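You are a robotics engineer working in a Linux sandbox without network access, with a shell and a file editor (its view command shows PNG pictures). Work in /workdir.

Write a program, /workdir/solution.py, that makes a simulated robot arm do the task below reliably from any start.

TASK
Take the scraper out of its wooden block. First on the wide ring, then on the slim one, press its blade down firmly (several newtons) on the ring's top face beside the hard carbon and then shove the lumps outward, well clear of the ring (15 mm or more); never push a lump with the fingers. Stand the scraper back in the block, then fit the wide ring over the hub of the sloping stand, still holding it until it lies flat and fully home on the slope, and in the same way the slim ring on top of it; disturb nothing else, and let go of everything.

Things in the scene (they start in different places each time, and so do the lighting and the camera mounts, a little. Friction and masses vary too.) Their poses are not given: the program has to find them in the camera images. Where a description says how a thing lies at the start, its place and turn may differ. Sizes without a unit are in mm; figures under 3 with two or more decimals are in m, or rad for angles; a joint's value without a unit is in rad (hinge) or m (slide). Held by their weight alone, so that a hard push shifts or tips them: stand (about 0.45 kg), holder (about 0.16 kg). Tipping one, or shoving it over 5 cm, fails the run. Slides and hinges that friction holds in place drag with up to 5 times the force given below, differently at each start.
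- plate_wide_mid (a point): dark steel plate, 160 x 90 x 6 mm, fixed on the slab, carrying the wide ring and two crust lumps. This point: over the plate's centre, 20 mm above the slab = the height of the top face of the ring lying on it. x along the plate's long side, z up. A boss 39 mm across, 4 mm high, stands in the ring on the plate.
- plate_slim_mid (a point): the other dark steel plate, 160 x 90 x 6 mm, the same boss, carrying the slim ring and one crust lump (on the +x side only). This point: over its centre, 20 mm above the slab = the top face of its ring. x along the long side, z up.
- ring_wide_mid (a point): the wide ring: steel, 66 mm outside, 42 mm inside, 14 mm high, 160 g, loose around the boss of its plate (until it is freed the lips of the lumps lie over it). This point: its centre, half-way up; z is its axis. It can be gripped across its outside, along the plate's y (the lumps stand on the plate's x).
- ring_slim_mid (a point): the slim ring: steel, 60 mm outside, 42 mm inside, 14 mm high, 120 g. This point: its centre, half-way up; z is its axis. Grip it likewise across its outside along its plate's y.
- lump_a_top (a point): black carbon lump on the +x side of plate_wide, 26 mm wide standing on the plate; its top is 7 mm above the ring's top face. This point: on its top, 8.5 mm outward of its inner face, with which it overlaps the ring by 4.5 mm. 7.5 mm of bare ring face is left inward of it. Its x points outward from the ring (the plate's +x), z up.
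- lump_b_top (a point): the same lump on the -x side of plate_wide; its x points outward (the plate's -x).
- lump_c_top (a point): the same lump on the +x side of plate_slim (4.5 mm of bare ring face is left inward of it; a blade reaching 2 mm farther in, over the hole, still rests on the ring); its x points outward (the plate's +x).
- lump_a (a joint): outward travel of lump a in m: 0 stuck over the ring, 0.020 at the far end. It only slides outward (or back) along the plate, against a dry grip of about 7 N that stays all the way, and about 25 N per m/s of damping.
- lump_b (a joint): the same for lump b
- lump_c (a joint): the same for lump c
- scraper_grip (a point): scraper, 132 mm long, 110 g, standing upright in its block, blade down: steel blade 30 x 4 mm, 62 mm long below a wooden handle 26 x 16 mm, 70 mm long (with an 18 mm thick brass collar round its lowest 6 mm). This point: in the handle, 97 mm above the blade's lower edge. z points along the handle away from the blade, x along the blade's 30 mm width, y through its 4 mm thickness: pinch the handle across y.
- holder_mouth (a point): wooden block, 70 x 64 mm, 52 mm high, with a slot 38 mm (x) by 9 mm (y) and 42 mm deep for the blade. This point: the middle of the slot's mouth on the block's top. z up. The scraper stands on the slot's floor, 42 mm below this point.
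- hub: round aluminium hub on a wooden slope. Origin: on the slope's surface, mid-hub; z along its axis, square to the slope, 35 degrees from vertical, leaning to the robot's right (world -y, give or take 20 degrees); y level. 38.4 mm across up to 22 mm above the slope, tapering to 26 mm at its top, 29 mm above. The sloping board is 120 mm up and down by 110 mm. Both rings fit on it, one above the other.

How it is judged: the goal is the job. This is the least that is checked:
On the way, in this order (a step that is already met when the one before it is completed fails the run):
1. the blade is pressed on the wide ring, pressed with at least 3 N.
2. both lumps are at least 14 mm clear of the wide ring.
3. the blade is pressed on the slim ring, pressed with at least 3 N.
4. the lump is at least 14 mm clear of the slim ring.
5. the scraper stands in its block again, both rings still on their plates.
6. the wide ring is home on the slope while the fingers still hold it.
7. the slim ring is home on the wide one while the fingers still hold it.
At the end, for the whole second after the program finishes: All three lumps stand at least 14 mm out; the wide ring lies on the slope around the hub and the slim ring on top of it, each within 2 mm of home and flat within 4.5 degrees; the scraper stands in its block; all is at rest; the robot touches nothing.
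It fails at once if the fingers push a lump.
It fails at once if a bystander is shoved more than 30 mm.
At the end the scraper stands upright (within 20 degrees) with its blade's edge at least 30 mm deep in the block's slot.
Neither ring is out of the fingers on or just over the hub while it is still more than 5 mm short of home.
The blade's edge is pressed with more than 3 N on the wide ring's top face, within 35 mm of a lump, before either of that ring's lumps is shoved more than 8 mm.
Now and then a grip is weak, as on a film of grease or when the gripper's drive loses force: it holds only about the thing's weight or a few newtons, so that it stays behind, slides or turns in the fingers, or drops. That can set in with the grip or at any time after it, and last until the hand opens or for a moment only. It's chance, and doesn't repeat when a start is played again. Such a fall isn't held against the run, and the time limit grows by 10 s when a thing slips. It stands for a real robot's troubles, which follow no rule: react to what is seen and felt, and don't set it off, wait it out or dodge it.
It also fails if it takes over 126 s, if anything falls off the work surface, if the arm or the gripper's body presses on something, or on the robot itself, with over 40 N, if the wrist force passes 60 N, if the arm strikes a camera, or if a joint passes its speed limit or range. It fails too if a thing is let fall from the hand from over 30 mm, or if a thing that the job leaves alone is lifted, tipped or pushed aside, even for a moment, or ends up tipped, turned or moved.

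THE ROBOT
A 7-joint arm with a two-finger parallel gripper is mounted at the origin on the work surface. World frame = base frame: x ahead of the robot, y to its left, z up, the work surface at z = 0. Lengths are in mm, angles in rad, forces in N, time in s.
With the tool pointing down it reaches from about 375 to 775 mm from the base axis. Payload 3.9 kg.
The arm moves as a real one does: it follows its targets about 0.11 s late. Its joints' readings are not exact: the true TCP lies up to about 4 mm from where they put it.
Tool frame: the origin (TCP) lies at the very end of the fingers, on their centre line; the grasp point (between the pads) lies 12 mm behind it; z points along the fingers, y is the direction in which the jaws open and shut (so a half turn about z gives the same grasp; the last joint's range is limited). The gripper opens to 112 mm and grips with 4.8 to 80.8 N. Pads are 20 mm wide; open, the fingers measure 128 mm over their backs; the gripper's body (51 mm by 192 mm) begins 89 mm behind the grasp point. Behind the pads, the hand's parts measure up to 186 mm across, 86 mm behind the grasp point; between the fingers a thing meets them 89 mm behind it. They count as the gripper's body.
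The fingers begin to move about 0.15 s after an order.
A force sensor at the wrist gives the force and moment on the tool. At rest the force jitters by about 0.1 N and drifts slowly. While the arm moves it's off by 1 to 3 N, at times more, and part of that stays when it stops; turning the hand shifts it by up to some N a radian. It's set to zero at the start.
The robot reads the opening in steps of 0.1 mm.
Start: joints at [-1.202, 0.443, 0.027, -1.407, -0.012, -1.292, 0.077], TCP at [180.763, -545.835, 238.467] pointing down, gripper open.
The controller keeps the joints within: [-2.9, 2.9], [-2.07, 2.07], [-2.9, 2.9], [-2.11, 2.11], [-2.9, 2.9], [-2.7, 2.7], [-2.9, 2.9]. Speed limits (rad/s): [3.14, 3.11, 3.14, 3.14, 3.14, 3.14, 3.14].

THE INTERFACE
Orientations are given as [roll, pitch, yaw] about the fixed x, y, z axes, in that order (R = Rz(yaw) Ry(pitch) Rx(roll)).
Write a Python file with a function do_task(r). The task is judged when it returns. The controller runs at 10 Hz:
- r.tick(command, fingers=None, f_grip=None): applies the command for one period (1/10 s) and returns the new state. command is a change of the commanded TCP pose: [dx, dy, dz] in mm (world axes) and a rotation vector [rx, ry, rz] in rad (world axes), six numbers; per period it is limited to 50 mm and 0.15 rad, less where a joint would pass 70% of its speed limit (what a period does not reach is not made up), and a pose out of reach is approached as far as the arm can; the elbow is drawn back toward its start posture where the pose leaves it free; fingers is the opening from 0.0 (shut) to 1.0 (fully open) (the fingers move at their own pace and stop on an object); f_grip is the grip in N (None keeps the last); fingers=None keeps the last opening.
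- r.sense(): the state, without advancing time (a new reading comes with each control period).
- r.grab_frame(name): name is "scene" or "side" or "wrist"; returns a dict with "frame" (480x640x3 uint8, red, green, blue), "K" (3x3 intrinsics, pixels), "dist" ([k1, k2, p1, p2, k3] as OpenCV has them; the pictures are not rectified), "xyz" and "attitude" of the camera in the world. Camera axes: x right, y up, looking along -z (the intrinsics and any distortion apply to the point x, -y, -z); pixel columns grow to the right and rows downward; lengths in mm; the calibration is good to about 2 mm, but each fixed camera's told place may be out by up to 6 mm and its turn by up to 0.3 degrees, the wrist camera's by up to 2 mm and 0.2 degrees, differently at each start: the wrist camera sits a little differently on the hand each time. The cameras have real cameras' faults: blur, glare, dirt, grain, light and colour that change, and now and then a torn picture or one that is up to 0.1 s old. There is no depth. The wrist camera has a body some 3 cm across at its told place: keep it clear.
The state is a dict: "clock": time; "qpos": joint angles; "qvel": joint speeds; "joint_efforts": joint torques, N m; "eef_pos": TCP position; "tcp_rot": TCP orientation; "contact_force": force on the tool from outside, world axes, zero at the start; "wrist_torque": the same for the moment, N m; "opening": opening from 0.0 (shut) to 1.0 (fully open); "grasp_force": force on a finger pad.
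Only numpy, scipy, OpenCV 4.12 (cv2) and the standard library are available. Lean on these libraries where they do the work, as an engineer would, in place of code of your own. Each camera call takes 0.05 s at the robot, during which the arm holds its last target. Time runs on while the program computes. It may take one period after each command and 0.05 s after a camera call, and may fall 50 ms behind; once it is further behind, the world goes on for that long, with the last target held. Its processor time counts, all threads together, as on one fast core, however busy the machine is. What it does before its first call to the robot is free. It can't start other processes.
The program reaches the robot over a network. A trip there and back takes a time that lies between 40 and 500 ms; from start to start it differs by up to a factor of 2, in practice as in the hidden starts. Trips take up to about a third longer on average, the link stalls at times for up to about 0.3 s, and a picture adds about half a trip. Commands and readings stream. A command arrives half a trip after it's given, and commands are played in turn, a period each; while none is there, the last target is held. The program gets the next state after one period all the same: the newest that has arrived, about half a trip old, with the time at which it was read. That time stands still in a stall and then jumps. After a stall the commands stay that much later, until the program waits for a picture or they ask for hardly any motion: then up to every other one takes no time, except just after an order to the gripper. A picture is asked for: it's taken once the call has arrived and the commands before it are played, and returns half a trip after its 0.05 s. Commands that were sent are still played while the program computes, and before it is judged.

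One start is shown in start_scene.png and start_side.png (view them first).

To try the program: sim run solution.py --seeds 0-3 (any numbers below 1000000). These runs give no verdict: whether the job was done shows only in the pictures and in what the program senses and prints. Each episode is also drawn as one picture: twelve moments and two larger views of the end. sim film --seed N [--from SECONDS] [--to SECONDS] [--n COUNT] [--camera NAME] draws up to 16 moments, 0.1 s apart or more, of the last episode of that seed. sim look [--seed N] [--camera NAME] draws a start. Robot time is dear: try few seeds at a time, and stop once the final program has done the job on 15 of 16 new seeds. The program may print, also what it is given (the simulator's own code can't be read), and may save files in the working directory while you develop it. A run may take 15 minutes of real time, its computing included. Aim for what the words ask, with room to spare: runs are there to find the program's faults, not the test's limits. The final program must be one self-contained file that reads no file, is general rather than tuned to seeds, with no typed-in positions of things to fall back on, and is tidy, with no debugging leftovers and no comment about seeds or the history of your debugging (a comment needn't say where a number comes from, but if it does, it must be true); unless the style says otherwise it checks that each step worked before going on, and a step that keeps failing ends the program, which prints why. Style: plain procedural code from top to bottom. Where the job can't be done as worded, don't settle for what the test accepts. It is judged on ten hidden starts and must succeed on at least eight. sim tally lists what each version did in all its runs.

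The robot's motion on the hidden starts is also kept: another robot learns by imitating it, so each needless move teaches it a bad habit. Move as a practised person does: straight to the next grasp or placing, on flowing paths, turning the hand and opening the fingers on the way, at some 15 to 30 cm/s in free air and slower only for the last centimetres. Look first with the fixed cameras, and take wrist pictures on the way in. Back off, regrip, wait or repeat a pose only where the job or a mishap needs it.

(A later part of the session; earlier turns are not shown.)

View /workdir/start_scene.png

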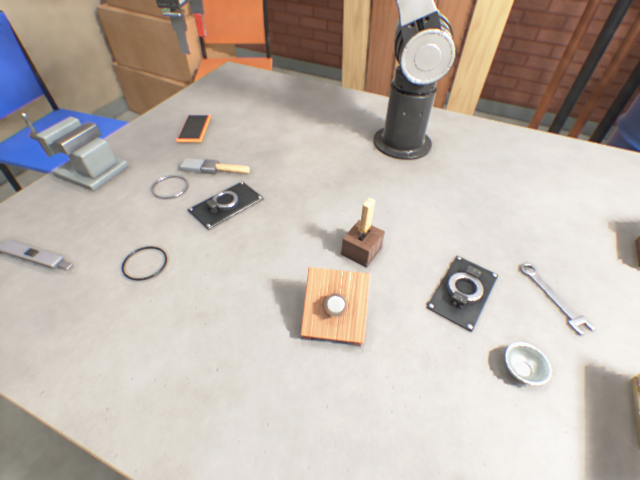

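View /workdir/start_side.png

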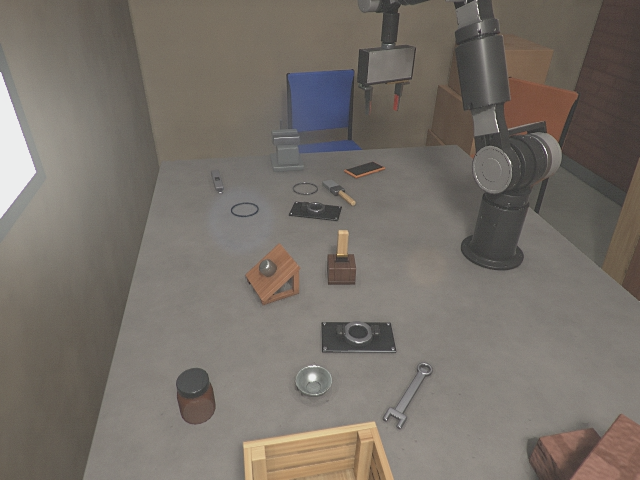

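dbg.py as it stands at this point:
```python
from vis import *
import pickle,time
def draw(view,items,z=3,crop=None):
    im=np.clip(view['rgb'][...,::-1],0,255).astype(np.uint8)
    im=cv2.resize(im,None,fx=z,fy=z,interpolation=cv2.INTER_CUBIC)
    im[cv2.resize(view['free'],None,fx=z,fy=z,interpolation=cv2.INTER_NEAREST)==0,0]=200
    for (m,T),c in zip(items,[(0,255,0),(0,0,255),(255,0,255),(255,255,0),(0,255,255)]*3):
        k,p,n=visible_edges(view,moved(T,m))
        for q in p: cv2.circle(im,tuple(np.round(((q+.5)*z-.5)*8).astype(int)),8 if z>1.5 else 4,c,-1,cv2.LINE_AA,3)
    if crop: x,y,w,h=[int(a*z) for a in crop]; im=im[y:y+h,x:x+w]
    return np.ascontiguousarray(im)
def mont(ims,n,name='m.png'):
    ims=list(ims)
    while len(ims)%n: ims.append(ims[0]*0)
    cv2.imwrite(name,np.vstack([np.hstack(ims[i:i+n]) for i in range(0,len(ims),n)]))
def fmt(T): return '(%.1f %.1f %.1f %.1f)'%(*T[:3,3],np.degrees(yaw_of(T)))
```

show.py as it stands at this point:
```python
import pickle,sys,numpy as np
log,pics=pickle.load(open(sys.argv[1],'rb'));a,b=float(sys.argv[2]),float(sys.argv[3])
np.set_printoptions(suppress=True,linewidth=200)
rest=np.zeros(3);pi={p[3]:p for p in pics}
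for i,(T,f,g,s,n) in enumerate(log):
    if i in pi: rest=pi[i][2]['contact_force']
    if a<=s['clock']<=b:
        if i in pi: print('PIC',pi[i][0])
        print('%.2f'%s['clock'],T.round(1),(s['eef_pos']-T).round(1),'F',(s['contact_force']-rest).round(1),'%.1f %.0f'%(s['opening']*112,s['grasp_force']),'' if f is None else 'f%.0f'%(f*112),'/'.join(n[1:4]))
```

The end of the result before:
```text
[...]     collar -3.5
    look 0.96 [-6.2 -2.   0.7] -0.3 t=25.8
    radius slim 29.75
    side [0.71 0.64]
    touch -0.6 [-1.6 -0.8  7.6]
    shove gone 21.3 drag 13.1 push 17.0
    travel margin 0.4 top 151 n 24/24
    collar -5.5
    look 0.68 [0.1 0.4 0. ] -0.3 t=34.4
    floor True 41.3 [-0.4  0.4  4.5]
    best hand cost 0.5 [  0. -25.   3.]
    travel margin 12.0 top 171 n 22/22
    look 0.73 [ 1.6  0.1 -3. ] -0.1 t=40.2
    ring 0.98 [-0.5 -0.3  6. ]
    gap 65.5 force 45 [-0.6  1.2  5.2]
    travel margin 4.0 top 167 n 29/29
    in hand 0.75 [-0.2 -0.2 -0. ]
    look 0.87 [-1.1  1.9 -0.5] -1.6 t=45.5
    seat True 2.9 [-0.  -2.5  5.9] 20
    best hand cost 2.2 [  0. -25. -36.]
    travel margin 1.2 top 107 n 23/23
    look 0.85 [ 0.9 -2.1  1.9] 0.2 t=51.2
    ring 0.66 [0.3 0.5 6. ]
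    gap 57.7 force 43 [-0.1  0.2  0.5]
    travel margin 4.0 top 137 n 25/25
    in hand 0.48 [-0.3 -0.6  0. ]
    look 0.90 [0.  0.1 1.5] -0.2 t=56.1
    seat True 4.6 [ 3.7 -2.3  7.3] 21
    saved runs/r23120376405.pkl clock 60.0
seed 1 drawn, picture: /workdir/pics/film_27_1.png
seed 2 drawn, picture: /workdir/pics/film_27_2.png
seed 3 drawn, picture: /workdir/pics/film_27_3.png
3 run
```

```bash
cd /workdir; cat > last.py <<'E'
from dbg import *
import sys
rows=[]
for p in sys.argv[2:]:
    log,pics=pickle.load(open(p,'rb'))
    W=[q for q in pics if q[0]=='wrist'][-int(sys.argv[1]):]
    for n,f,s,i in W:
        im=f['frame'][...,::-1]; im=np.clip(im*(130/np.median(im[:370])),0,255).astype(np.uint8)[120:400,150:430]
        im=cv2.resize(im,(380,380),interpolation=cv2.INTER_CUBIC);cv2.putText(im,'%.1f'%s['clock'],(5,25),0,.8,(0,0,255),2);rows.append(im)
mont(rows,int(sys.argv[1]))
E
python3 last.py 5 runs/r23124433729.pkl runs/r23148063898.pkl runs/r23120376405.pkl; python3 show.py runs/r23120376405.pkl 39.8 59.5 | cut -c1-120;python3 show.py runs/r23148063898.pkl 52 55.5 | cut -c1-120
```

View /workdir/m.png

```text
PIC wrist
40.31 [ 523.7 -322.8   68.1] [0.5 0.  1.3] F [ 0.1 -0.  -0.1] 83.9 0  glide/take_ring/mount_ring
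40.40 [ 523.8 -322.8   66.2] [ 0.4 -0.   3. ] F [ 0.1  0.  -0. ] 83.9 0  glide/take_ring/mount_ring
40.51 [ 523.9 -322.8   60.3] [ 0.2 -0.2  8.7] F [ 0.1 -0.   0.1] 83.9 0  glide/take_ring/mount_ring
40.60 [ 524.1 -322.8   50.5] [-0.1 -0.2 18.4] F [-0.1 -0.   0. ] 83.9 0  glide/take_ring/mount_ring
40.70 [ 524.3 -322.8   38.7] [-0.3 -0.2 29.3] F [-0.3 -0.   0.5] 83.9 0  glide/take_ring/mount_ring
40.80 [ 524.5 -322.8   27. ] [-0.5 -0.6 37.6] F [0.1 0.4 0.8] 83.9 0  glide/take_ring/mount_ring
40.91 [ 524.7 -322.9   17.5] [-0.9 -1.1 38.6] F [-0.2  0.5  0.9] 83.9 0  glide/take_ring/mount_ring
41.01 [ 524.8 -322.9   12.1] [-0.8 -0.7 32.8] F [0.1 0.4 0.6] 83.9 0  glide/take_ring/mount_ring
41.10 [ 524.9 -322.9   10.4] [-0.7 -0.4 23.3] F [-0.2 -0.1  0.2] 83.9 0  glide/take_ring/mount_ring
41.21 [ 524.9 -322.9   10.3] [-0.7 -0.1 11.5] F [ 0.5  0.2 -0. ] 83.9 0  glide/take_ring/mount_ring
41.31 [ 524.9 -322.9   10.3] [-0.6 -0.   4. ] F [ 0.7 -0.  -0.2] 83.9 0 f0 grip_thing/take_ring/mount_ring
41.38 [ 524.9 -322.9   10.3] [-0.5 -0.1  1.4] F [ 0.2  0.  -0.3] 83.9 0  hold/grip_thing/take_ring
41.51 [ 524.9 -322.9   10.3] [-0.1 -0.4  0.6] F [0.2 0.  0.1] 83.9 0  hold/grip_thing/take_ring
41.60 [ 524.9 -322.9   10.3] [ 0.2 -0.3  0.5] F [ 0.5  0.2 -0.1] 83.9 0  hold/grip_thing/take_ring
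41.68 [ 524.9 -322.9   10.3] [ 0.3 -0.   0.5] F [-0.   0.1 -0. ] 80.6 0  hold/grip_thing/take_ring
41.81 [ 524.9 -322.9   10.3] [0.4 0.2 0.4] F [-0.3  1.7  0.9] 66.5 14  hold/grip_thing/take_ring
41.91 [ 524.9 -322.9   10.3] [0.4 0.1 0.3] F [-0.3  0.7  3.8] 65.5 45  hold/grip_thing/take_ring
42.01 [ 524.9 -322.9   10.3] [0.4 0.  0.4] F [-0.5  1.2  5.2] 65.5 45  hold/grip_thing/take_ring
42.10 [ 524.9 -322.9   10.6] [ 0.5 -0.1  0. ] F [-1.4  1.5 10.1] 65.5 45  travel/fit_ring/mount_ring
42.20 [ 524.9 -322.9   14. ] [ 0.5 -0.2 -3.4] F [-1.2  1.5 10.5] 65.5 45  travel/fit_ring/mount_ring
42.30 [ 524.9 -322.9   24.8] [  0.6  -0.2 -14.2] F [-1.5  1.6 11.9] 65.5 45  travel/fit_ring/mount_ring
42.40 [ 524.9 -322.9   44.6] [  0.7  -0.3 -34. ] F [-1.9  2.  13.3] 65.5 45  travel/fit_ring/mount_ring
42.49 [ 524.9 -322.9   70.7] [  0.6  -0.4 -60.1] F [ 1.4  1.9 10.1] 65.5 45  travel/fit_ring/mount_ring
42.61 [ 524.9 -322.7   98.6] [ -1.    0.5 -84.9] F [-0.  -0.  -2.5] 65.5 45  travel/fit_ring/mount_ring
42.70 [ 526.2 -320.1  125.6] [  -5.5   -0.5 -101.2] F [-1.   0.  -2.5] 65.5 45  travel/fit_ring/mount_ring
42.80 [ 530.4 -311.2  147.8] [ -10.   -10.4 -101.8] F [ 1.4 -0.8 -2.2] 65.5 45  travel/fit_ring/mount_ring
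42.91 [ 538.6 -294.1  161.3] [-17.4 -28.  -86.2] F [ 0.6  0.7 -1. ] 65.5 45  travel/fit_ring/mount_ring
43.01 [ 549.6 -271.1  166.5] [-27.5 -50.5 -63.5] F [-1.3 -0.5 -2.1] 65.5 45  travel/fit_ring/mount_ring
43.10 [ 561.5 -246.1  167.3] [-37.5 -72.4 -40.6] F [-0.1 -0.4 -1.6] 65.5 45  travel/fit_ring/mount_ring
43.21 [ 573.6 -220.9  167.3] [-43.8 -86.5 -19. ] F [ 0.2 -1.2  0.3] 65.5 45  travel/fit_ring/mount_ring
43.31 [ 585.6 -195.7  167.3] [-46.7 -93.3  -7.8] F [-0.1 -0.4 -0.1] 65.5 45  travel/fit_ring/mount_ring
43.39 [ 597.6 -170.5  167.3] [-49.3 -98.6  -3.1] F [-1.5 -0.8 -1.1] 65.5 45  travel/fit_ring/mount_ring
43.50 [ 609.7 -145.4  167.3] [-47.4 -96.3   1.7] F [-0.1 -0.5 -1.1] 65.5 45  travel/fit_ring/mount_ring
43.61 [ 621.7 -120.2  167.3] [-46.1 -93.8   2.3] F [ 2.   0.  -1.4] 65.5 45  travel/fit_ring/mount_ring
43.71 [633.7 -95.  167.3] [-46.1 -93.7   2.1] F [-1.  -0.6 -1. ] 65.5 45  travel/fit_ring/mount_ring
43.80 [645.7 -69.8 167.2] [-47.  -95.7   2.1] F [-0.3 -0.1 -1.9] 65.5 45  travel/fit_ring/mount_ring
43.90 [657.7 -44.8 166.2] [-47.  -96.6   3.3] F [-0.4  0.4 -2.2] 65.5 45  travel/fit_ring/mount_ring
44.00 [669.4 -20.4 162.5] [-47.4 -98.9   7.6] F [-0.  -1.3 -0.9] 65.5 45  travel/fit_ring/mount_ring
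44.10 [680.7   3.3 154.9] [-46.5 -98.   15.3] F [ 0.3  0.5 -1.4] 65.5 45  travel/fit_ring/mount_ring
44.20 [691.7  26.5 144.3] [-45.1 -95.9  25.6] F [-0.4  0.7 -1.8] 65.5 45  travel/fit_ring/mount_ring
44.31 [702.7  49.4 132.7] [-42.7 -92.   35.4] F [-0.1  0.3 -1.4] 65.5 45  travel/fit_ring/mount_ring
44.41 [713.5  71.9 121.2] [-41.4 -90.4  42.2] F [ 1.7  0.2 -0.5] 65.5 45  travel/fit_ring/mount_ring
44.50 [722.9  91.6 111.1] [-40.2 -88.5  44.8] F [ 1.   1.7 -1. ] 65.5 45  travel/fit_ring/mount_ring
44.60 [729.2 105.  104.3] [-35.2 -78.9  41.1] F [ 0.8  0.  -0.3] 65.5 45  travel/fit_ring/mount_ring
44.71 [732.1 111.  101.2] [-26.  -60.2  31.7] F [ 0.8 -0.8 -1.1] 65.5 45  travel/fit_ring/mount_ring
44.80 [732.8 112.3 100.5] [-16.9 -41.6  21.9] F [ 1.8  0.3 -1.1] 65.5 45  travel/fit_ring/mount_ring
44.90 [732.8 112.4 100.5] [ -8.3 -23.2  11.7] F [ 1.   0.9 -1.5] 65.5 45  travel/fit_ring/mount_ring
45.01 [732.8 112.4 100.5] [ -2.8 -10.6   3.8] F [ 0.8  1.  -1.3] 65.5 45  hold/wrist_view/look
45.10 [732.8 112.4 100.5] [-0.8 -6.1  1.2] F [ 0.8  0.3 -1.8] 65.5 45  hold/wrist_view/look
PIC wrist
45.63 [732.7 112.4 100.3] [ 0.2 -1.2  1.2] F [-0.2  0.1 -0.1] 65.5 45  glide/fit_ring/mount_ring
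45.74 [731.6 113.   98.7] [ 1.3 -1.1  2.6] F [-0.2  0.3 -0.1] 65.5 45  glide/fit_ring/mount_ring
45.83 [729.6 113.9  95.7] [ 3.3 -1.8  5.5] F [-0.1  0.4 -0.3] 66.1 20  glide/fit_ring/mount_ring
45.93 [727.4 115.   92.5] [ 5.5 -2.4  8.6] F [-0.1  0.  -0. ] 66.1 20  glide/fit_ring/mount_ring
46.04 [725.1 116.   89.1] [ 6.7 -2.7 10.5] F [0.2 0.1 1.1] 65.2 20  glide/fit_ring/mount_ring
46.12 [722.9 116.9  85.8] [ 6.8 -3.2  8.4] F [-0.5  0.4 -1.1] 65.1 20  glide/fit_ring/mount_ring
46.24 [720.8 117.6  82.6] [ 6.1 -3.1  6.9] F [-0.1  0.1 -0.1] 65.1 20  glide/fit_ring/mount_ring
46.34 [718.6 118.3  79.4] [ 6.5 -1.5  8.7] F [-0.3  0.5  0.2] 65.1 20  glide/fit_ring/mount_ring
46.42 [716.5 119.   76.1] [ 7.2 -1.1 10.7] F [0.1 0.5 0.1] 65.1 20  glide/fit_ring/mount_ring
46.53 [714.3 119.8  72.8] [ 7.2 -2.  11.4] F [-0.   0.3 -0.5] 65.1 20  glide/fit_ring/mount_ring
46.63 [712.1 120.5  69.5] [ 7.8 -2.8 12.1] F [-0.3  0.   0.1] 65.1 20  glide/fit_ring/mount_ring
46.73 [709.9 121.2  66.3] [ 8.1 -3.3 12.5] F [-0.   0.6  1.3] 65.1 20  glide/fit_ring/mount_ring
46.83 [707.9 121.9  63.2] [ 8.3 -3.2 12.6] F [1.5 2.3 4.6] 65.1 20  glide/fit_ring/mount_ring
46.93 [706.6 122.4  61.2] [ 7.5 -2.5 11.7] F [0.7 2.2 4.5] 65.1 20  glide/fit_ring/mount_ring
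47.04 [706.2 122.5  60.5] [ 4.2 -2.   8.2] F [-1.7  1.7  3.4] 65.1 20  glide/fit_ring/mount_ring
47.14 [706.1 122.5  60.5] [ 2.1 -1.7  4.7] F [-1.8  1.1  3.9] 65.1 20  glide/fit_ring/mount_ring
47.23 [705.9 122.6  60.2] [ 1.1 -1.3  2.6] F [-1.8  0.8  3.6] 65.1 20  feel/press_home/fit_ring
47.33 [705.7 122.7  59.9] [ 0.6 -1.2  1.8] F [-1.7  0.8  4.1] 65.1 20  feel/press_home/fit_ring
47.44 [705.5 122.7  59.5] [ 0.7 -1.2  1.9] F [-1.4  0.6  4.2] 65.1 20  feel/press_home/fit_ring
47.52 [705.5 122.7  59.5] [ 0.6 -1.2  1.7] F [-1.4  0.9  4.3] 65.1 20  hold/press_home/fit_ring
47.62 [705.5 122.7  59.5] [ 0.3 -1.   1.4] F [-0.9 -0.7  3.6] 65.1 20  hold/press_home/fit_ring
47.74 [705.5 122.7  59.5] [ 0.2 -0.5  1.1] F [-0.2 -2.2  5.8] 65.1 20  hold/press_home/fit_ring
47.82 [705.5 122.7  59.5] [ 0.2 -0.2  1.1] F [-0.  -3.2  5.8] 65.1 20 f84 release/press_home/fit_ring
47.92 [705.5 122.7  59.5] [0.1 0.7 1.1] F [ 0.6 -2.9  6.5] 65.1 20  hold/release/press_home
48.04 [705.5 122.7  59.5] [-0.   1.4  1.1] F [ 0.3 -3.1  6.4] 65.1 20  hold/release/press_home
48.12 [705.5 122.7  59.5] [-0.   1.6  1.1] F [ 0.5 -2.6  6.5] 65.1 20  hold/release/press_home
48.24 [705.5 122.7  59.5] [-0.4  2.4  0.5] F [0.  0.2 1.2] 72.8 0  hold/release/press_home
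48.32 [705.5 122.7  60.1] [-0.5  2.7 -0.2] F [-0.   0.4  1.3] 80.9 0 f78 travel/take_ring/mount_ring
48.44 [705.5 122.7  65.7] [-0.2  1.3 -5.8] F [0.1 0.4 1.3] 83.8 0 f78 travel/take_ring/mount_ring
48.54 [705.5 122.7  80.4] [  0.    0.5 -20.5] F [-0.   0.6  1.3] 83.9 0 f78 travel/take_ring/mount_ring
48.63 [705.3 122.8  96.8] [  0.3  -0.  -37. ] F [-0.1  0.3  1.4] 83.9 0 f78 travel/take_ring/mount_ring
48.74 [702.8 124.2 105.1] [  2.6  -1.5 -43.4] F [0.2 0.3 0.7] 79.1 0 f78 travel/take_ring/mount_ring
48.82 [694.1 129.1 106.5] [  9.1  -6.7 -38.8] F [-0.5  0.7  0.2] 78.2 0 f78 travel/take_ring/mount_ring
48.93 [677.5 138.3 106.5] [ 26.9 -15.9 -20. ] F [0.3 0.4 1.2] 78.1 0 f78 travel/take_ring/mount_ring
49.03 [655.1 150.8 106.5] [ 50.  -28.4  -5.6] F [-0.8 -0.2  0. ] 78.1 0 f78 travel/take_ring/mount_ring
49.13 [630.7 164.4 106.5] [ 70.8 -41.4   1.4] F [ 0.9 -1.1  2. ] 78.1 0 f78 travel/take_ring/mount_ring
49.24 [606.2 178.  106.5] [ 82.5 -48.6   1.3] F [ 1.4 -0.7  2.2] 78.1 0 f78 travel/take_ring/mount_ring
49.34 [581.6 191.7 106.5] [ 87.9 -51.4   1.4] F [0.2 0.2 1.6] 78.1 0 f78 travel/take_ring/mount_ring
49.43 [557.1 205.3 106.5] [ 91.3 -52.7   2.6] F [-0.2  1.2  1.5] 78.1 0 f78 travel/take_ring/mount_ring
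49.54 [532.6 219.  106.5] [ 89.3 -50.4   3.6] F [-0.4  0.5  2.7] 78.1 0 f78 travel/take_ring/mount_ring
49.64 [508.1 232.6 106.2] [ 88.4 -48.4   3.9] F [-0.1 -0.   1.6] 78.1 0 f78 travel/take_ring/mount_ring
49.74 [483.9 246.1 104.4] [ 88.1 -48.2   5.6] F [ 0.1 -0.8  1. ] 78.1 0 f78 travel/take_ring/mount_ring
49.84 [460.  259.4  99.8] [ 87.3 -47.7  10. ] F [ 1.  -0.   0.7] 78.1 0 f78 travel/take_ring/mount_ring
49.94 [436.5 272.4  92.6] [ 86.3 -47.   16.9] F [ 1.  -0.4  0.8] 78.1 0 f78 travel/take_ring/mount_ring
50.04 [413.7 285.2  84.2] [ 84.8 -46.   24.2] F [-2.   0.3  0.8] 78.1 0 f78 travel/take_ring/mount_ring
50.14 [393.7 296.3  76.7] [ 80.7 -43.3  28.5] F [1.5 0.3 1.3] 78.1 0 f78 travel/take_ring/mount_ring
50.23 [380.2 303.8  71.5] [ 74.6 -39.   30.6] F [-0.3 -0.1  2.2] 78.1 0 f78 travel/take_ring/mount_ring
50.34 [374.  307.2  69.2] [ 53.8 -26.   26. ] F [-1.1  0.9 -0.2] 78.1 0 f78 travel/take_ring/mount_ring
50.43 [372.7 308.   68.7] [ 34.9 -15.3  18.8] F [-0.8  0.2  1.8] 78.1 0 f78 travel/take_ring/mount_ring
50.53 [372.7 308.   68.7] [16.9 -4.9 11.4] F [-0.9  0.3  0.5] 78.1 0 f78 travel/take_ring/mount_ring
50.62 [372.7 308.   68.7] [6.8 1.9 6.9] F [-0.3  1.   1.3] 78.1 0  hold/wrist_view/look
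50.74 [372.7 308.   68.7] [1.8 4.8 4.4] F [-0.2  0.7  0.7] 78.1 0  hold/wrist_view/look
PIC wrist
51.27 [372.7 308.   68.5] [ 0.2 -0.1  1. ] F [ 0.2 -0.1 -0.3] 78.1 0  glide/take_ring/mount_ring
51.35 [372.7 307.9  66.4] [ 0.1 -0.1  3.1] F [ 0.2 -0.  -0.1] 78.1 0  glide/take_ring/mount_ring
51.47 [372.8 307.7  60.1] [-0.1  0.   9.3] F [ 0.3 -0.  -0.1] 78.1 0  glide/take_ring/mount_ring
51.58 [373.  307.4  49.8] [-0.3  0.2 19.4] F [ 0.2  0.3 -0.1] 78.1 0  glide/take_ring/mount_ring
51.65 [373.3 307.   37.9] [-0.8  0.1 30.8] F [-0.1  0.2 -0.5] 78.1 0  glide/take_ring/mount_ring
51.77 [373.5 306.6  26.9] [-1.2 -0.1 37.8] F [ 0.5 -0.   0.4] 78.1 0  glide/take_ring/mount_ring
51.88 [373.6 306.4  19.3] [-1.3  1.  36.5] F [ 0.6 -0.4  0.9] 78.1 0  glide/take_ring/mount_ring
51.98 [373.7 306.3  16.1] [-1.6  1.4 28.3] F [ 0.4 -0.6  0.6] 78.1 0  glide/take_ring/mount_ring
52.08 [373.7 306.3  15.6] [-2.   1.4 16.9] F [-0.7  0.  -0.9] 78.1 0  glide/take_ring/mount_ring
52.15 [373.7 306.3  15.5] [-1.9  0.9  9.4] F [ 0.1 -0.2 -0.5] 78.1 0  glide/take_ring/mount_ring
52.27 [373.7 306.3  15.5] [-1.3  0.1  1.9] F [ 0.3  0.2 -0.5] 78.1 0 f0 grip_thing/take_ring/mount_ring
52.37 [373.7 306.3  15.5] [-0.5 -0.4  0.6] F [-0.1 -0.1 -0.6] 78.1 0  hold/grip_thing/take_ring
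52.48 [373.7 306.3  15.5] [-0.1 -0.4  0.5] F [-0.   0.  -0.1] 78.1 0  hold/grip_thing/take_ring
52.57 [373.7 306.3  15.5] [ 0.  -0.5  0.5] F [ 0.1  0.1 -0.1] 78.1 0  hold/grip_thing/take_ring
52.67 [373.7 306.3  15.5] [ 0.1 -0.5  0.5] F [ 0.   0.  -0.1] 70.3 0  hold/grip_thing/take_ring
52.77 [373.7 306.3  15.5] [ 0.1 -0.5  0.5] F [-0.3 -0.8 -0.2] 58.5 30  hold/grip_thing/take_ring
52.87 [373.7 306.3  15.5] [ 0.1 -0.5  0.5] F [0.  0.  0.4] 57.7 43  hold/grip_thing/take_ring
52.97 [373.7 306.3  15.5] [ 0.1 -0.5  0.5] F [0.2 0.1 0.5] 57.7 43  hold/grip_thing/take_ring
53.08 [373.7 306.3  15.9] [ 0.1 -0.5  0.2] F [0.1 0.2 0.4] 57.7 43  travel/fit_ring/mount_ring
53.17 [373.7 306.3  19.3] [ 0.1 -0.5 -3.2] F [-0.   0.1  0.5] 57.7 43  travel/fit_ring/mount_ring
53.26 [373.7 306.3  30.1] [  0.1  -0.5 -14.1] F [0.  0.2 0.5] 57.7 43  travel/fit_ring/mount_ring
53.37 [373.7 306.3  50. ] [  0.1  -0.5 -34. ] F [0.1 0.1 0.4] 57.7 43  travel/fit_ring/mount_ring
53.47 [373.7 306.2  76. ] [  0.1  -0.5 -59.9] F [ 0.3  0.2 -1.3] 57.7 43  travel/fit_ring/mount_ring
53.58 [374.6 305.8 102.1] [ -1.4  -1.9 -79.7] F [ 0.2 -0.3 -3.6] 57.6 43  travel/fit_ring/mount_ring
53.66 [379.8 303.  122. ] [ -7.2  -2.7 -87. ] F [ 0.7 -0.4 -2.4] 57.6 43  travel/fit_ring/mount_ring
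53.75 [392.6 296.1 132.8] [-18.8   4.3 -77.7] F [ 0.2 -0.5 -2. ] 57.6 43  travel/fit_ring/mount_ring
53.88 [412.7 285.3 136.2] [-37.6  15.5 -48.5] F [-1.1 -0.9 -1.7] 57.6 43  travel/fit_ring/mount_ring
53.98 [436.7 272.4 136.5] [-58.   27.3 -25.1] F [-0.5 -0.2 -0.5] 57.6 43  travel/fit_ring/mount_ring
54.06 [461.4 259.1 136.5] [-75.7  37.2 -11.4] F [-1.1 -0.1 -1.1] 57.6 43  travel/fit_ring/mount_ring
54.17 [486.1 245.8 136.5] [-83.3  40.8  -2.2] F [-0.8  1.   0.1] 57.6 43  travel/fit_ring/mount_ring
54.27 [510.8 232.5 136.5] [-87.7  40.3  -0.4] F [-0.4 -0.2 -1.7] 57.6 43  travel/fit_ring/mount_ring
54.38 [535.6 219.2 136.5] [-88.6  40.1  -0.3] F [ 1.4 -0.  -1.4] 57.6 43  travel/fit_ring/mount_ring
54.47 [560.3 206.  136.5] [-89.1  43.    2.1] F [-1.   1.  -1.4] 57.6 43  travel/fit_ring/mount_ring
54.57 [585.  192.7 136.5] [-88.8  43.    4.1] F [-0.4 -0.3 -1.3] 57.6 43  travel/fit_ring/mount_ring
54.67 [609.7 179.4 136.5] [-86.8  41.6   4.4] F [ 0.4  0.8 -1.1] 57.6 43  travel/fit_ring/mount_ring
54.77 [634.4 166.1 136.5] [-86.9  41.4   4.5] F [ 1.5  2.3 -1.5] 57.6 43  travel/fit_ring/mount_ring
54.88 [659.1 152.8 136.5] [-86.9  41.2   4.7] F [-1.5  0.6 -0.4] 57.6 43  travel/fit_ring/mount_ring
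54.97 [683.6 139.6 136.5] [-88.8  42.    5. ] F [ 0.7 -0.1 -1. ] 57.6 43  travel/fit_ring/mount_ring
55.08 [705.8 127.7 133.2] [-84.2  39.6   8.4] F [ 0.3 -0.1 -1.3] 57.6 43  travel/fit_ring/mount_ring
55.17 [721.8 119.1 120.7] [-77.4  36.   21.2] F [ 0.8 -0.2 -0.9] 57.6 43  travel/fit_ring/mount_ring
55.27 [729.8 114.8 106.1] [-59.1  28.   35.9] F [ 0.7  0.6 -0.9] 57.6 43  travel/fit_ring/mount_ring
55.38 [731.9 113.7 100.3] [-37.4  16.7  40.1] F [0.8 0.2 0.9] 57.6 43  travel/fit_ring/mount_ring
55.46 [732.  113.6 100. ] [-20.6   7.6  33.9] F [0.3 0.  0.3] 57.6 43  travel/fit_ring/mount_ring
55.58 [732.  113.6 100. ] [-6.4 -0.9 16.5] F [ 1. -0. -2.] 57.6 43  hold/wrist_view/look
55.67 [732.  113.6 100. ] [-2.6 -3.5  5.2] F [ 0.6 -0.8 -2.2] 57.6 43  hold/wrist_view/look
PIC wrist
56.20 [731.8 113.7  99.6] [ 0.3 -0.1  2.1] F [-0.  -0.2 -0.3] 57.6 43  glide/fit_ring/mount_ring
56.28 [730.1 114.5  97.2] [ 1.9 -1.2  3.8] F [ 0.  -0.  -0.1] 57.6 43  glide/fit_ring/mount_ring
56.38 [727.9 115.4  94. ] [ 4.2 -2.4  6.7] F [ 0.1 -0.3 -0.1] 58.4 19  glide/fit_ring/mount_ring
56.48 [725.3 116.5  90.2] [ 6.8 -3.3 10.5] F [ 0.1 -0.3 -0.3] 58.4 19  glide/fit_ring/mount_ring
56.59 [722.6 117.5  86.3] [ 8.1 -4.2 11.8] F [0.1 0.5 0.9] 58.4 19  glide/fit_ring/mount_ring
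56.70 [720.5 118.2  83. ] [ 7.1 -4.2  7.9] F [-0.1 -0.1 -0.6] 58.4 19  glide/fit_ring/mount_ring
56.78 [718.3 119.   79.7] [ 7.6 -4.1  8.5] F [ 0.3 -0.9 -0.1] 58.4 19  glide/fit_ring/mount_ring
56.88 [716.1 119.7  76.5] [ 7.8 -3.4 10. ] F [-0.1 -0.2  0. ] 58.4 19  glide/fit_ring/mount_ring
56.99 [714.5 120.2  74. ] [ 7.3 -4.5 10.4] F [-0.1 -0.3  0.5] 58.4 19  glide/fit_ring/mount_ring
57.10 [714.1 120.4  73.4] [ 5.7 -4.7  8.3] F [ 0.2 -0.4  0.3] 58.4 19  glide/fit_ring/mount_ring
57.19 [714.  120.4  73.4] [ 4.3 -3.4  5.8] F [0.1 0.9 1.1] 58.4 19  glide/fit_ring/mount_ring
57.27 [713.8 120.5  73. ] [ 2.1 -2.5  3.5] F [-0.1  0.4 -0.3] 58.4 19  feel/press_home/fit_ring
57.40 [713.6 120.5  72.7] [ 1.1 -1.9  1.9] F [ 1.5 -1.1  2.6] 58.4 20  feel/press_home/fit_ring
57.50 [713.6 120.5  72.7] [ 1.1 -1.7  2. ] F [ 1.9 -1.2  3. ] 58.4 20  hold/press_home/fit_ring
57.59 [713.6 120.5  72.7] [ 1.1 -1.7  1.9] F [ 2.5 -1.4  5.1] 58.4 20  hold/press_home/fit_ring
57.70 [713.6 120.5  72.7] [ 1.1 -1.7  1.8] F [ 3.7 -2.4  7.1] 58.4 21  hold/press_home/fit_ring
57.80 [713.6 120.5  72.7] [ 1.  -1.6  1.8] F [ 3.4 -1.7  7.2] 58.4 20 f78 release/press_home/fit_ring
57.88 [713.6 120.5  72.7] [ 1.  -1.6  1.8] F [ 3.7 -1.9  7.1] 58.4 20  hold/release/press_home
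58.00 [713.6 120.5  72.7] [ 1.  -1.6  1.8] F [ 3.5 -1.8  7.2] 58.4 20  hold/release/press_home
58.08 [713.6 120.5  72.7] [ 0.9 -1.6  1.8] F [ 3.5 -1.4  6.9] 58.4 20  hold/release/press_home
58.19 [713.6 120.5  72.7] [ 0.  -1.2  1.2] F [-0.2 -0.2  1.7] 65.2 0  hold/release/press_home
58.30 [713.6 120.5  73. ] [-0.4  0.5  0.6] F [0.1 0.3 1.6] 75.9 0  glide/do_task/do_task
58.39 [713.6 120.5  76. ] [-0.3  0.7 -2.4] F [-0.1  0.   1.5] 77.7 0  glide/do_task/do_task
58.49 [713.6 120.5  84.8] [ -0.2   1.  -11.3] F [-0.1  0.1  1.5] 77.9 0  glide/do_task/do_task
58.58 [713.6 120.5  99.4] [ -0.1   1.3 -25.9] F [ 0.  -0.2  1.5] 78.1 0  glide/do_task/do_task
58.70 [713.6 120.5 114.3] [ -0.4   1.6 -40.8] F [ 0.1 -0.   0.8] 78.1 0  glide/do_task/do_task
58.77 [713.6 120.5 123.9] [ -2.5   1.6 -47.9] F [-0.2  0.3 -0.1] 78.1 0  glide/do_task/do_task
58.90 [713.6 120.5 127.3] [ -2.    1.6 -36.8] F [-0.5 -0.7  0.9] 78.1 0  glide/do_task/do_task
59.00 [713.6 120.5 127.7] [ -0.7   1.2 -20.7] F [ 0.5 -0.6  1.7] 78.1 0  glide/do_task/do_task
59.09 [713.6 120.5 127.7] [ 0.2  0.5 -8.1] F [ 0.7 -0.3  2.7] 78.1 0  glide/do_task/do_task
59.20 [713.6 120.5 127.7] [ 0.4  0.  -0.6] F [-0.2 -0.3  1.7] 78.1 0  hold/wrist_view/do_task
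59.28 [713.6 120.5 127.7] [ 0.2 -0.2  0.7] F [0.1 0.  1.4] 78.1 0  hold/wrist_view/do_task
52.00 [ 511.3 -195.    49.2] [-0.7 -0.7 18.6] F [-0.3  0.1  0.2] 78.1 0  glide/take_ring/mount_ring
52.08 [ 511.8 -194.9   37.5] [-1.  -1.2 29.3] F [ 0.3 -0.5  0.8] 78.1 0  glide/take_ring/mount_ring
52.19 [ 512.2 -194.8   26.1] [-1.7 -1.6 36. ] F [0.2 0.6 0.5] 78.1 0  glide/take_ring/mount_ring
52.29 [ 512.6 -194.7   17.6] [-2.5 -3.1 37.2] F [-0.5 -0.1  0.1] 78.1 0  glide/take_ring/mount_ring
52.39 [ 512.8 -194.7   13.4] [-2.  -2.4 30.5] F [-0.4  0.1 -0.2] 78.1 0  glide/take_ring/mount_ring
52.48 [ 512.8 -194.7   12.4] [-1.5 -1.3 20.4] F [-0.6 -0.1 -0.5] 78.1 0  glide/take_ring/mount_ring
52.58 [ 512.8 -194.7   12.4] [-1.1 -0.6  9.9] F [-0.7 -0.  -0.2] 78.1 0  glide/take_ring/mount_ring
52.70 [ 512.8 -194.7   12.4] [-0.9 -0.3  2.3] F [-0.7 -0.6 -0.5] 78.1 0 f0 grip_thing/take_ring/mount_ring
52.79 [ 512.8 -194.7   12.4] [-0.6 -0.4  0.5] F [-0.5 -0.4 -0.2] 78.1 0  hold/grip_thing/take_ring
52.90 [ 512.8 -194.7   12.4] [-0.2 -0.5  0.4] F [-0.3 -0.5  0. ] 78.1 0  hold/grip_thing/take_ring
52.99 [ 512.8 -194.7   12.4] [-0.2 -0.6  0.4] F [-0.3 -0.4 -0. ] 78.1 0  hold/grip_thing/take_ring
53.10 [ 512.8 -194.7   12.4] [-0.1 -0.5  0.4] F [-0.3 -0.3 -0. ] 69.4 0  hold/grip_thing/take_ring
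53.20 [ 512.8 -194.7   12.4] [-0.2 -0.6  0.4] F [-0.4 -0.8 -0.3] 58.5 45  hold/grip_thing/take_ring
53.30 [ 512.8 -194.7   12.4] [-0.2 -0.5  0.4] F [-0.5 -0.5 -0.6] 58.4 45  hold/grip_thing/take_ring
53.38 [ 512.8 -194.7   12.7] [-0.1 -0.5  0.1] F [-0.3 -0.4 -0.6] 58.4 45  travel/fit_ring/mount_ring
53.50 [ 512.8 -194.7   16.1] [-0.1 -0.5 -3.3] F [-0.3 -0.4 -0.8] 58.4 45  travel/fit_ring/mount_ring
53.59 [ 512.8 -194.7   26.9] [ -0.1  -0.5 -14.1] F [-0.3 -0.5 -0.7] 58.4 45  travel/fit_ring/mount_ring
53.68 [ 512.8 -194.7   46.7] [ -0.1  -0.5 -33.9] F [-0.3 -0.4 -0.8] 58.4 45  travel/fit_ring/mount_ring
53.79 [ 512.8 -194.7   72.7] [ -0.3  -0.3 -59.9] F [ 1.1 -1.  -1.7] 58.4 45  travel/fit_ring/mount_ring
53.89 [ 513.  -194.5  100.7] [ -2.5   1.1 -83.1] F [ 1.6 -0.8 -2.6] 58.4 45  travel/fit_ring/mount_ring
53.99 [ 514.9 -192.4  127.7] [ -6.   -0.5 -95.1] F [-0.7 -1.  -2. ] 57.6 10  travel/fit_ring/mount_ring
54.09 [ 521.5 -185.   149.8] [-11.7  -8.3 -94. ] F [-0.4 -0.8 -1. ] 35.7 0  travel/fit_ring/mount_ring
54.19 [ 525.4 -180.6  163.1] [-14.9 -12.9 -79.9] F [-1.3 -0.2 -0.8] 10.8 0  brake/mount_ring/do_task
54.30 [ 527.1 -178.7  168.6] [-14.8 -13.8 -55.3] F [-1.  -2.1 -0.8] 1.1 0  brake/mount_ring/do_task
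54.39 [ 527.  -178.8  168.7] [-10.5  -9.8 -32.4] F [-0.4 -0.9  0.7] 0.4 0 f90 travel/survey/find_ring
54.50 [ 526.2 -179.5  169.5] [ -3.3  -2.5 -14. ] F [-0.4  0.2  0.5] 0.4 0 f90 travel/survey/find_ring
54.58 [ 523.5 -181.8  172. ] [ 2.   3.1 -8.7] F [-0.3 -0.1  0.5] 0.4 0 f90 travel/survey/find_ring
54.68 [ 518.9 -185.6  176.3] [ 7.4  7.6 -9.4] F [ 0.5 -0.1  0.1] 0.4 0 f90 travel/survey/find_ring
54.80 [ 514.1 -189.7  180.9] [ 11.1  10.4 -11.2] F [-0.4  0.1 -1.4] 9.1 0 f90 travel/survey/find_ring
54.89 [ 511.  -192.3  183.8] [12.7 11.1 -9.4] F [-0.3  0.  -0. ] 20.1 0 f90 travel/survey/find_ring
54.99 [ 509.9 -193.2  184.9] [10.4  9.1 -6. ] F [-0.1 -0.1 -0.5] 32.5 0 f90 travel/survey/find_ring
55.09 [ 509.8 -193.4  185. ] [ 6.6  5.4 -1.9] F [-0.1 -0.6 -0.5] 45.0 0 f90 travel/survey/find_ring
55.19 [ 509.8 -193.4  185. ] [3.  1.2 1.2] F [ 0.3 -0.6 -0.3] 57.4 0 f90 travel/survey/find_ring
55.30 [ 509.8 -193.4  185. ] [ 0.2 -2.   2.7] F [-0.2  0.2 -0. ] 71.0 0  hold/wrist_view/survey
55.38 [ 509.8 -193.4  185. ] [-1.  -3.1  3. ] F [ 0.4 -0.9 -0.7] 81.4 0  hold/wrist_view/survey
```

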